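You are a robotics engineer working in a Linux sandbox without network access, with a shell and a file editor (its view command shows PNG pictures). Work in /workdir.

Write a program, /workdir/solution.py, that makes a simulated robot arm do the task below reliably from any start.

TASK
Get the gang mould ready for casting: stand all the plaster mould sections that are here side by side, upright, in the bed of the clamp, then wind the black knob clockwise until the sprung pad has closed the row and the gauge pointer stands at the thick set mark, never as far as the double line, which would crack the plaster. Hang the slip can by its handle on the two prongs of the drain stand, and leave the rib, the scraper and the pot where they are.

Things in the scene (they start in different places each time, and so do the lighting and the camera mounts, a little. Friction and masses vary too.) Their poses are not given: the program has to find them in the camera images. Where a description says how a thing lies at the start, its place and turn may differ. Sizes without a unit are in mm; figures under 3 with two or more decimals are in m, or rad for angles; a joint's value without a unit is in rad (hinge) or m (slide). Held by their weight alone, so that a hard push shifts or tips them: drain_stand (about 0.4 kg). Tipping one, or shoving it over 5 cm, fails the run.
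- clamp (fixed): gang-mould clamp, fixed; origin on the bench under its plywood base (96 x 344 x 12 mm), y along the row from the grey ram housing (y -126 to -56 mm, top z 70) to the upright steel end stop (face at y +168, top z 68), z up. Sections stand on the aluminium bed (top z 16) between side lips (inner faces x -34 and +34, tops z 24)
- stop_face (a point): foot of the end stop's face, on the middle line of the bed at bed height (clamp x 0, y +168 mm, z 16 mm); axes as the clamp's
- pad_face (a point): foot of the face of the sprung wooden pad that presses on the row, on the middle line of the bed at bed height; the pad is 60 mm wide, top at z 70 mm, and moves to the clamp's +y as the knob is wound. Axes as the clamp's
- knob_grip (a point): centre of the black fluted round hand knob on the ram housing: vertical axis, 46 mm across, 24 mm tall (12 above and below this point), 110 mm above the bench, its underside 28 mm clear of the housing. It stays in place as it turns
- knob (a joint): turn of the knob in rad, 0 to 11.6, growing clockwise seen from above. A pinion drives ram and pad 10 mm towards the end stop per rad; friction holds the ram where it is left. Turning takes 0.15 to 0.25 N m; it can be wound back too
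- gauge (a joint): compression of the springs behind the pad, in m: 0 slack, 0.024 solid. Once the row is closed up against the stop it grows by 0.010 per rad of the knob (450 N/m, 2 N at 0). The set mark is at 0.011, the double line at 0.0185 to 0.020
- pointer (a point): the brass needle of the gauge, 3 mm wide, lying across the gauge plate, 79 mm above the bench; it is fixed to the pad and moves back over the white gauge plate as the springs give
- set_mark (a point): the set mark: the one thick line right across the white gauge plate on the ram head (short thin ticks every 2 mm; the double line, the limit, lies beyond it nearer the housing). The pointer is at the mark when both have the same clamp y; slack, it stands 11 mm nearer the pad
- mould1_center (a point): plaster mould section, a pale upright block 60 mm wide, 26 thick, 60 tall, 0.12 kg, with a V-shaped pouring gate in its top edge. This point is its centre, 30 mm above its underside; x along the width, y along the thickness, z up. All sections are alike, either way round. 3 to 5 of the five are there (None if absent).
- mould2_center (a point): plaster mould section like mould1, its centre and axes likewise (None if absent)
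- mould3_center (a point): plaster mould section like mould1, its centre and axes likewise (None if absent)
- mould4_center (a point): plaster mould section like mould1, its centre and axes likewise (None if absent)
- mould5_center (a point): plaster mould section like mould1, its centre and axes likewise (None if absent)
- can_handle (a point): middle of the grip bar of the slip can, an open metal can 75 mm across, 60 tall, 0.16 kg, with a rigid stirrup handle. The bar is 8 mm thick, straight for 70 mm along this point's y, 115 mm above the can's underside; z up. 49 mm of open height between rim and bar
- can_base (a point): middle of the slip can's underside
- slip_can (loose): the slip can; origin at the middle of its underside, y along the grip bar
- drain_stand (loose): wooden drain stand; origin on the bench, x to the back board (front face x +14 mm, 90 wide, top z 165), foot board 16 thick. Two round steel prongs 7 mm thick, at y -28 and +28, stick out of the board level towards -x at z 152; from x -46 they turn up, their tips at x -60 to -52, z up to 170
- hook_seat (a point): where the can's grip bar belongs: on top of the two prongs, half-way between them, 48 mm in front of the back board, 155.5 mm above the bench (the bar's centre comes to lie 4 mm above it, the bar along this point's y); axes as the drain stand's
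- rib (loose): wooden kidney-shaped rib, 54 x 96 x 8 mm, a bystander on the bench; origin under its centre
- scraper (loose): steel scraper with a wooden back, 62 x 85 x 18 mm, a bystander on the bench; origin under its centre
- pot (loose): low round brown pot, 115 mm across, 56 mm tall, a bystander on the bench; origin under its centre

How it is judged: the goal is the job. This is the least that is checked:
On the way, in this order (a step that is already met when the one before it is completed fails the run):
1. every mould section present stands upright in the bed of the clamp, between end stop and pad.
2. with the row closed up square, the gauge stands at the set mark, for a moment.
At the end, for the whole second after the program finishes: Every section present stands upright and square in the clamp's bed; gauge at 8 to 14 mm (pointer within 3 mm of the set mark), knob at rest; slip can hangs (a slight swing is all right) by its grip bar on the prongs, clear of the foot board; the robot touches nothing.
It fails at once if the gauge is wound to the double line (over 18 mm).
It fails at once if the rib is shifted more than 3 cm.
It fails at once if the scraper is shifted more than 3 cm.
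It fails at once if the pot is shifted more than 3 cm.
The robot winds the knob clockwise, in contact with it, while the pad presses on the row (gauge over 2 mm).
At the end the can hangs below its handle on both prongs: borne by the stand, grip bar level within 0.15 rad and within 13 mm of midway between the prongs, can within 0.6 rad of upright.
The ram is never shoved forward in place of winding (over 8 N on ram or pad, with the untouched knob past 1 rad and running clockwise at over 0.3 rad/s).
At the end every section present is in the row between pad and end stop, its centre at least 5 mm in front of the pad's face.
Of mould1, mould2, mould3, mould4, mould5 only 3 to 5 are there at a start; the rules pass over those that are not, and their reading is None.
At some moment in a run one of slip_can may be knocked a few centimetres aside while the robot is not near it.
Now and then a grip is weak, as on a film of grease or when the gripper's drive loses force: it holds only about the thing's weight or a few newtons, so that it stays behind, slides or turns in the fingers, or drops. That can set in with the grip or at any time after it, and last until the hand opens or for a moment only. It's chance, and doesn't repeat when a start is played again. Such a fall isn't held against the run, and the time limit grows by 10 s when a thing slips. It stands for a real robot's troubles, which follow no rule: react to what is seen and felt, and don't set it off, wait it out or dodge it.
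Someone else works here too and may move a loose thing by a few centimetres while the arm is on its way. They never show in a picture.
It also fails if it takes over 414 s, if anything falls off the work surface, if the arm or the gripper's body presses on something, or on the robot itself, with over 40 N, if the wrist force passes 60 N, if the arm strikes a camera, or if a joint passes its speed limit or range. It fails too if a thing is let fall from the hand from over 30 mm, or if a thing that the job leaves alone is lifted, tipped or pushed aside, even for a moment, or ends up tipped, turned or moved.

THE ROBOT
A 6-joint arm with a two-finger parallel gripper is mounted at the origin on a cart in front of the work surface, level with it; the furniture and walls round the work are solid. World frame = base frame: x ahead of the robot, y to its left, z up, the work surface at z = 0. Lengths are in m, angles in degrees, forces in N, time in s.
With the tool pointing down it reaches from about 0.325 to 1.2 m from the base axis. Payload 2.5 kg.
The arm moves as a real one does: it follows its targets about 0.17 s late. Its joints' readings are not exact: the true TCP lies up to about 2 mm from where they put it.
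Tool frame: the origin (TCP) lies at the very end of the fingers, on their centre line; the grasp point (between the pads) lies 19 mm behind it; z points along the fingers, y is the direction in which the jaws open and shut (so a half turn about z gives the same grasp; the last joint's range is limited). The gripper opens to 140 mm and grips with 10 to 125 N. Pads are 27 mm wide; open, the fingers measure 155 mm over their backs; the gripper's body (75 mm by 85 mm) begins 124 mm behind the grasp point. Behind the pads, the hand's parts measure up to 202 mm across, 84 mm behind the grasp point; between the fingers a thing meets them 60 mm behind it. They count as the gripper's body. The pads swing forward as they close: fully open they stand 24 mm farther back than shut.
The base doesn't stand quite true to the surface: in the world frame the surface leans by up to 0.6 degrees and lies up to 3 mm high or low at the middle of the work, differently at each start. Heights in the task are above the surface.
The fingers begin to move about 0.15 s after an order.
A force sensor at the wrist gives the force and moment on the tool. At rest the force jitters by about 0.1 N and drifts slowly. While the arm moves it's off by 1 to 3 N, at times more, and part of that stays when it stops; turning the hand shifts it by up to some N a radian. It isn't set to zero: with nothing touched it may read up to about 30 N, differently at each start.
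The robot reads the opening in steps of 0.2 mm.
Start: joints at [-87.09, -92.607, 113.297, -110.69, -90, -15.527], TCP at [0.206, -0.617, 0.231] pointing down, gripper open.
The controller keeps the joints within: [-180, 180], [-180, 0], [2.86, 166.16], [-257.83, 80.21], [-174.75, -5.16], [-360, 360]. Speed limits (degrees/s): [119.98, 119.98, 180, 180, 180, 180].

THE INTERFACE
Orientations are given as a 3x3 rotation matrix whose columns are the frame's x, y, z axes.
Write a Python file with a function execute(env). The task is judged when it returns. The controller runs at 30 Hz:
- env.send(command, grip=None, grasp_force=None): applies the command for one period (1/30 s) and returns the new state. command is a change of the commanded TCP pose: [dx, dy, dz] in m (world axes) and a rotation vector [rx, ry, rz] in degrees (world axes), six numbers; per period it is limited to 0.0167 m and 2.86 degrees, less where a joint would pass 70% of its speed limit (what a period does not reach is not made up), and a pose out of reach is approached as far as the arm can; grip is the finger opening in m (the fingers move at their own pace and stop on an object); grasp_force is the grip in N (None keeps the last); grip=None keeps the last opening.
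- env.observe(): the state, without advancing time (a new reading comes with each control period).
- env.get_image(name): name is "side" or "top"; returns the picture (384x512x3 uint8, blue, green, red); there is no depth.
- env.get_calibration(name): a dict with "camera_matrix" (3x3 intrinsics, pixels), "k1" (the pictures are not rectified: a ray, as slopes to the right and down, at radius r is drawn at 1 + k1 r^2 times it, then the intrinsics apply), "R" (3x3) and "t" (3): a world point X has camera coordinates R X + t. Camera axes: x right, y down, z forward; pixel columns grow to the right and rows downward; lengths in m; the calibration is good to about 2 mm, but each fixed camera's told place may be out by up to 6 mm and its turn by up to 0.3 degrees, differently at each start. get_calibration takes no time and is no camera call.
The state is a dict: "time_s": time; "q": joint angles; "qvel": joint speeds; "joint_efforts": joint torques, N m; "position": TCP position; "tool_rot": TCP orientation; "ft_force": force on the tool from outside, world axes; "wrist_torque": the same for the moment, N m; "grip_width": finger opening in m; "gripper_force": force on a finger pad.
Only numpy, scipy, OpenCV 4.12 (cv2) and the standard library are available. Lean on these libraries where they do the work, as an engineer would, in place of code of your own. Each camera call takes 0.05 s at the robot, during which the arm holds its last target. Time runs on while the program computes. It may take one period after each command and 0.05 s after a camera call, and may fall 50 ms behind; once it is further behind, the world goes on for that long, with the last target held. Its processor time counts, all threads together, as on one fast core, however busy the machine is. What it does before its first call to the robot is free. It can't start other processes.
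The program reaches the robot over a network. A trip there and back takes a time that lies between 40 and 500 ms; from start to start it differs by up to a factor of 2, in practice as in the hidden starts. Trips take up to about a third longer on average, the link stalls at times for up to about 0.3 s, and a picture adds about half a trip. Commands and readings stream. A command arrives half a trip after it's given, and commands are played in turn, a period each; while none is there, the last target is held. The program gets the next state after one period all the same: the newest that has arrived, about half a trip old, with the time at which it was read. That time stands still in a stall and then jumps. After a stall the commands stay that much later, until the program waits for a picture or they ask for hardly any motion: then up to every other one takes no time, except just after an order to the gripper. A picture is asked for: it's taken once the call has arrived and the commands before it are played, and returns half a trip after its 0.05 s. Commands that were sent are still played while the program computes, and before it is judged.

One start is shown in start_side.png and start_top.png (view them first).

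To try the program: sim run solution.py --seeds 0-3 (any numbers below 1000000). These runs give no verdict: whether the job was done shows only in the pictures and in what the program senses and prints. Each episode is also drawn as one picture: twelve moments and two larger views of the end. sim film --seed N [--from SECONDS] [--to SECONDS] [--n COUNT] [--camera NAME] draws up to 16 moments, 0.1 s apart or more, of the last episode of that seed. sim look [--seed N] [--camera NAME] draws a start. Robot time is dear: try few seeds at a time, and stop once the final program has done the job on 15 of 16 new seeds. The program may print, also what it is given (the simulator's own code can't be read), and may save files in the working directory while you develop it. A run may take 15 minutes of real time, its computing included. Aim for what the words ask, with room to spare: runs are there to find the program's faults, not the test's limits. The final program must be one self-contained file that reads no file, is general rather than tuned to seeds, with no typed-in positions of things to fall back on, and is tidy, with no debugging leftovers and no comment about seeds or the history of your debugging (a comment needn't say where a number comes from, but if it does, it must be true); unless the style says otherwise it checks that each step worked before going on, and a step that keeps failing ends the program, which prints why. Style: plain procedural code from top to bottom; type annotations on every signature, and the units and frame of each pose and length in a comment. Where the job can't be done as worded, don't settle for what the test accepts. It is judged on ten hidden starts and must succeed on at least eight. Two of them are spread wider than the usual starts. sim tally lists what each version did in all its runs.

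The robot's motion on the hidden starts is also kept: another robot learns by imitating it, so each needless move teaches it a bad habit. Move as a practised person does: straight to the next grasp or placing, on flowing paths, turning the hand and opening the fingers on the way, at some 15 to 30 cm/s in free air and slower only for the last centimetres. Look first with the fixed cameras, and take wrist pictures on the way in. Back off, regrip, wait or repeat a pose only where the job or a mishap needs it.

View /workdir/start_side.png

View /workdir/start_top.png

```bash
cd /workdir; ls -la; sim --help; nproc; python3 -c "import cv2, scipy, numpy; print(cv2.__version__, scipy.__version__, numpy.__version__)"; python3 -c "import matplotlib"
```

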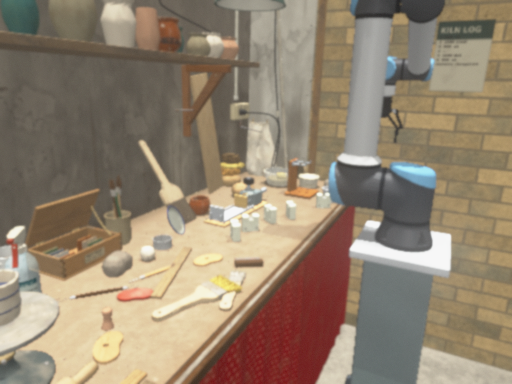

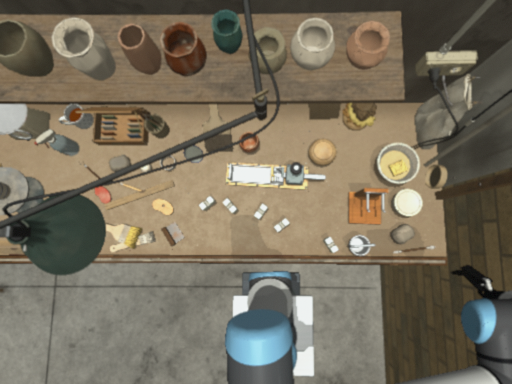

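```text
total 548
drwxr-xr-x  3 agent agent   4096 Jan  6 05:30 .
drwxr-xr-x 23 root  root    4096 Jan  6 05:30 ..
drwxr-xr-x  2 agent agent   4096 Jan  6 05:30 pics
-rw-r--r--  1 agent agent 271723 Jan  1  1970 start_side.png
-rw-r--r--  1 agent agent 270717 Jan  1  1970 start_top.png
usage: sim [-h] {run,look,film,tally} ...

positional arguments:
  {run,look,film,tally}

options:
  -h, --help            show this help message and exit
4
4.12.0 1.16.1 2.3.5
Traceback (most recent call last):
  File "<string>", line 1, in <module>
    import matplotlib
ModuleNotFoundError: No module named 'matplotlib'
```

```bash
cd /workdir; ls pics; for c in run look film tally; do sim $c --help; done
cat > grab.py <<'E'
import numpy as np, cv2, pickle, os, glob
def execute(env):
    s=env.observe()
    d={'s':s}
    for n in ('top','side'):
        d[n]=[env.get_image(n) for _ in range(2)]
        d[n+'_cal']=env.get_calibration(n)
    print(s, d['top_cal'], d['side_cal'])
    print([a for a in dir(env) if not a.startswith('_')])
    os.makedirs('data',exist_ok=True)
    import time
    pickle.dump(d,open('data/g_%d.pkl'%(time.time_ns()),'wb'))
E
python3 -c "
import cv2
a=cv2.imread('start_top.png');b=cv2.imread('start_side.png')
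cv2.imwrite('t.png',cv2.resize(a[120:270,180:450],None,fx=5,fy=5,interpolation=cv2.INTER_CUBIC))
cv2.imwrite('s.png',cv2.resize(b[140:270,170:350],None,fx=7,fy=7,interpolation=cv2.INTER_CUBIC))"
```

View /workdir/t.png

View /workdir/s.png

```text
usage: sim run [-h] [--seeds SEEDS] [--film] program

positional arguments:
  program

options:
  -h, --help     show this help message and exit
  --seeds SEEDS
  --film
usage: sim look [-h] [--seed SEED] [--camera CAMERA]

options:
  -h, --help       show this help message and exit
  --seed SEED
  --camera CAMERA
usage: sim film [-h] [--seed SEED] [--from START] [--to STOP] [--n N]
                [--camera CAMERA]

options:
  -h, --help       show this help message and exit
  --seed SEED
  --from START
  --to STOP
  --n N
  --camera CAMERA
usage: sim tally [-h] [program]

positional arguments:
  program

options:
  -h, --help  show this help message and exit
```

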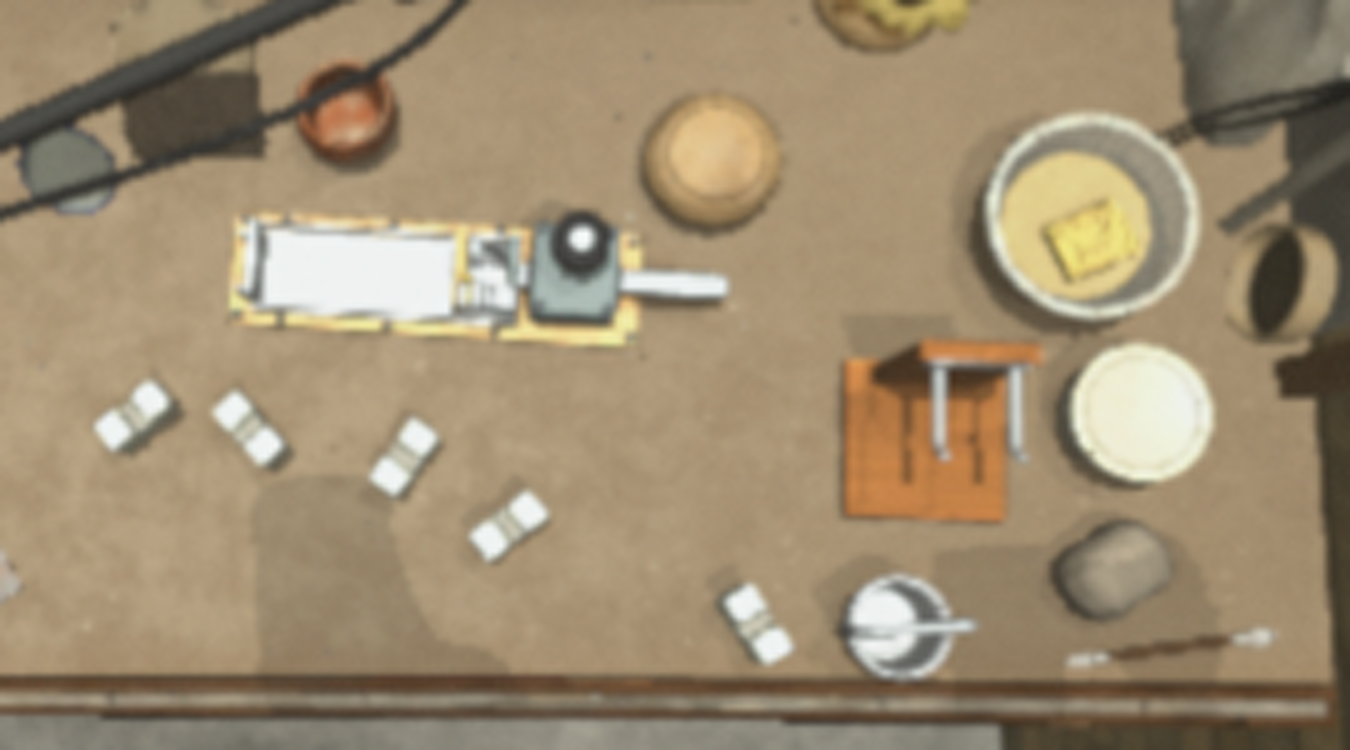

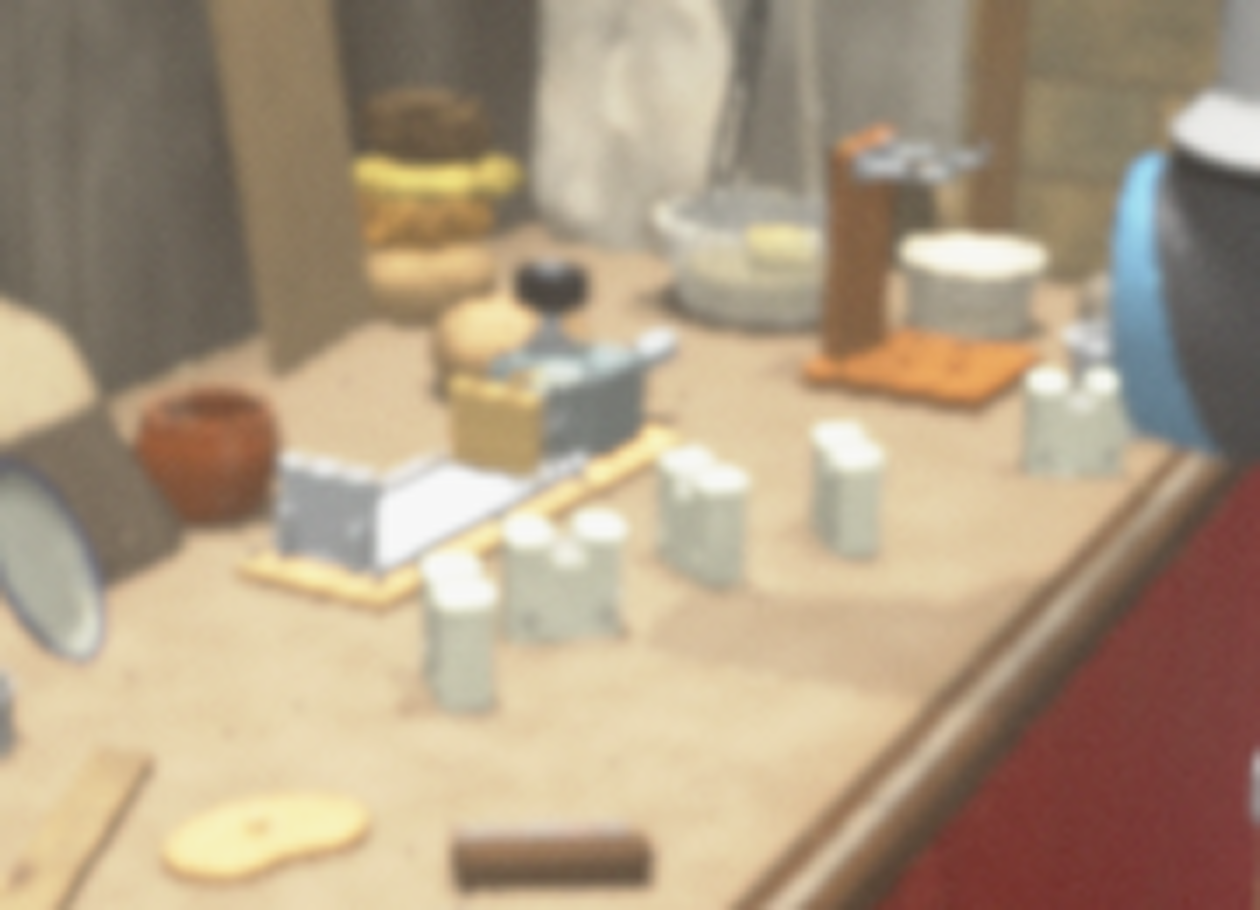

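```bash
cd /workdir; time sim run grab.py --seeds 0-1; ls data pics; sim look --seed 2; sim look --seed 3 --camera top; ls pics
```

```text
seed 0: ran (4.11 s)
  peaks (forces smoothed over 0.04 s; joint_speed as a share of its limit): {'wrist_N': 0.03, 'joint_speed': 0.0}
  printed:
    {'time_s': 0.0, 'q': array([ -87.09077344,  -92.60782   ,  113.29894975, -110.68926199,
            -90.00025986,  -15.5302636 ]), 'qvel': array([ 0.05039716, -0.02625093, -0.09867641, -0.0465381 , -0.08243393,
            0.00734724]), 'joint_efforts': array([-1.67495358e-01, -3.96621279e+01, -4.48046079e+01, -4.29569991e+00,
           -1.34392091e-02,  8.59277613e-03]), 'position': array([ 0.20555952, -0.61662874,  0.23119381]), 'tool_rot': array([[ 3.16302959e-01, -9.48658230e-01, -6.18408978e-06],
           [-9.48658230e-01, -3.16302959e-01,  3.23263891e-05],
           [-3.26227410e-05, -4.35834484e-06, -9.99999999e-01]]), 'ft_force': array([  3.8981582 ,   7.57618475, -12.69546265]), 'wrist_torque': array([ 0.25391488, -0.01313758,  0.07095275]), 'gripper_force': 0.0, 'grip_width': 0.13991900000000002} {'camera_matrix': array([[343.5843496 ,   0.        , 258.67975553],
           [  0.        , 343.5843496 , 192.32652364],
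           [  0.        ,   0.        ,   1.        ]]), 'k1': 0.03183780467763763, 'R': array([[ 0.00264109, -0.99999023, -0.0035458 ],
           [-0.99124671, -0.00214993, -0.13200506],
           [ 0.13199615,  0.0038634 , -0.9912427 ]]), 't': array([0.05237571, 0.57194845, 1.3564044 ])} {'camera_matrix': array([[395.07289709,   0.        , 256.64319867],
           [  0.        , 395.07289709, 190.7662187 ],
           [  0.        ,   0.        ,   1.        ]]), 'k1': 0.024633873915499406, 'R': array([[-0.90197261, -0.43145994, -0.01696248],
           [-0.09594718,  0.23857099, -0.96637364],
           [ 0.42099827, -0.87001506, -0.25658186]]), 't': array([0.50191179, 0.155571  , 1.37599581])}
    ['MotionError', 'get_calibration', 'get_image', 'observe', 'send']
seed 1: ran (4.82 s)
  peaks (forces smoothed over 0.04 s; joint_speed as a share of its limit): {'wrist_N': 0.03, 'joint_speed': 0.0}
  printed:
    {'time_s': 0.0, 'q': array([ -87.08933323,  -92.6064965 ,  113.29693761, -110.69071013,
            -89.99984542,  -15.52643676]), 'qvel': array([-0.00982027,  0.00883843, -0.08512421,  0.02973022,  0.09083024,
            0.08147191]), 'joint_efforts': array([ 3.68363902e-01, -4.01426232e+01, -4.46941043e+01, -4.27902862e+00,
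            2.95862564e-02,  1.96307510e-02]), 'position': array([ 0.20557915, -0.61665341,  0.23120535]), 'tool_rot': array([[ 3.16263443e-01, -9.48671405e-01,  2.93285339e-06],
           [-9.48671405e-01, -3.16263443e-01, -4.55214768e-06],
           [ 5.24604664e-06, -1.34263625e-06, -1.00000000e+00]]), 'ft_force': array([ 1.15140565, -7.16276084, -3.27208227]), 'wrist_torque': array([0.02569062, 0.00079636, 0.01893723]), 'gripper_force': 0.0, 'grip_width': 0.13991900000000002} {'camera_matrix': array([[343.5843496 ,   0.        , 258.67975553],
           [  0.        , 343.5843496 , 192.32652364],
           [  0.        ,   0.        ,   1.        ]]), 'k1': 0.03183780467763763, 'R': array([[-0.01916878, -0.99980232,  0.00528033],
           [-0.99485313,  0.01854778, -0.0996154 ],
           [ 0.09949777, -0.00716266, -0.995012  ]]), 't': array([0.04652474, 0.53695265, 1.36769684])} {'camera_matrix': array([[395.07289709,   0.        , 256.64319867],
           [  0.        , 395.07289709, 190.7662187 ],
           [  0.        ,   0.        ,   1.        ]]), 'k1': 0.024633873915499406, 'R': array([[-9.08519607e-01, -4.17842144e-01,  2.56600222e-04],
           [-1.14100461e-01,  2.47499255e-01, -9.62146145e-01],
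           [ 4.01961699e-01, -8.74157916e-01, -2.72533907e-01]]), 't': array([0.49686643, 0.15632547, 1.39078386])}
    ['MotionError', 'get_calibration', 'get_image', 'observe', 'send']
2 run
data:
g_1799213490704136347.pkl
g_1799213491640438537.pkl

pics:
picture: /workdir/pics/look_1.png
picture: /workdir/pics/look_2.png
look_1.png
look_2.png

real	0m10.501s
user	0m0.032s
sys	0m0.004s
```

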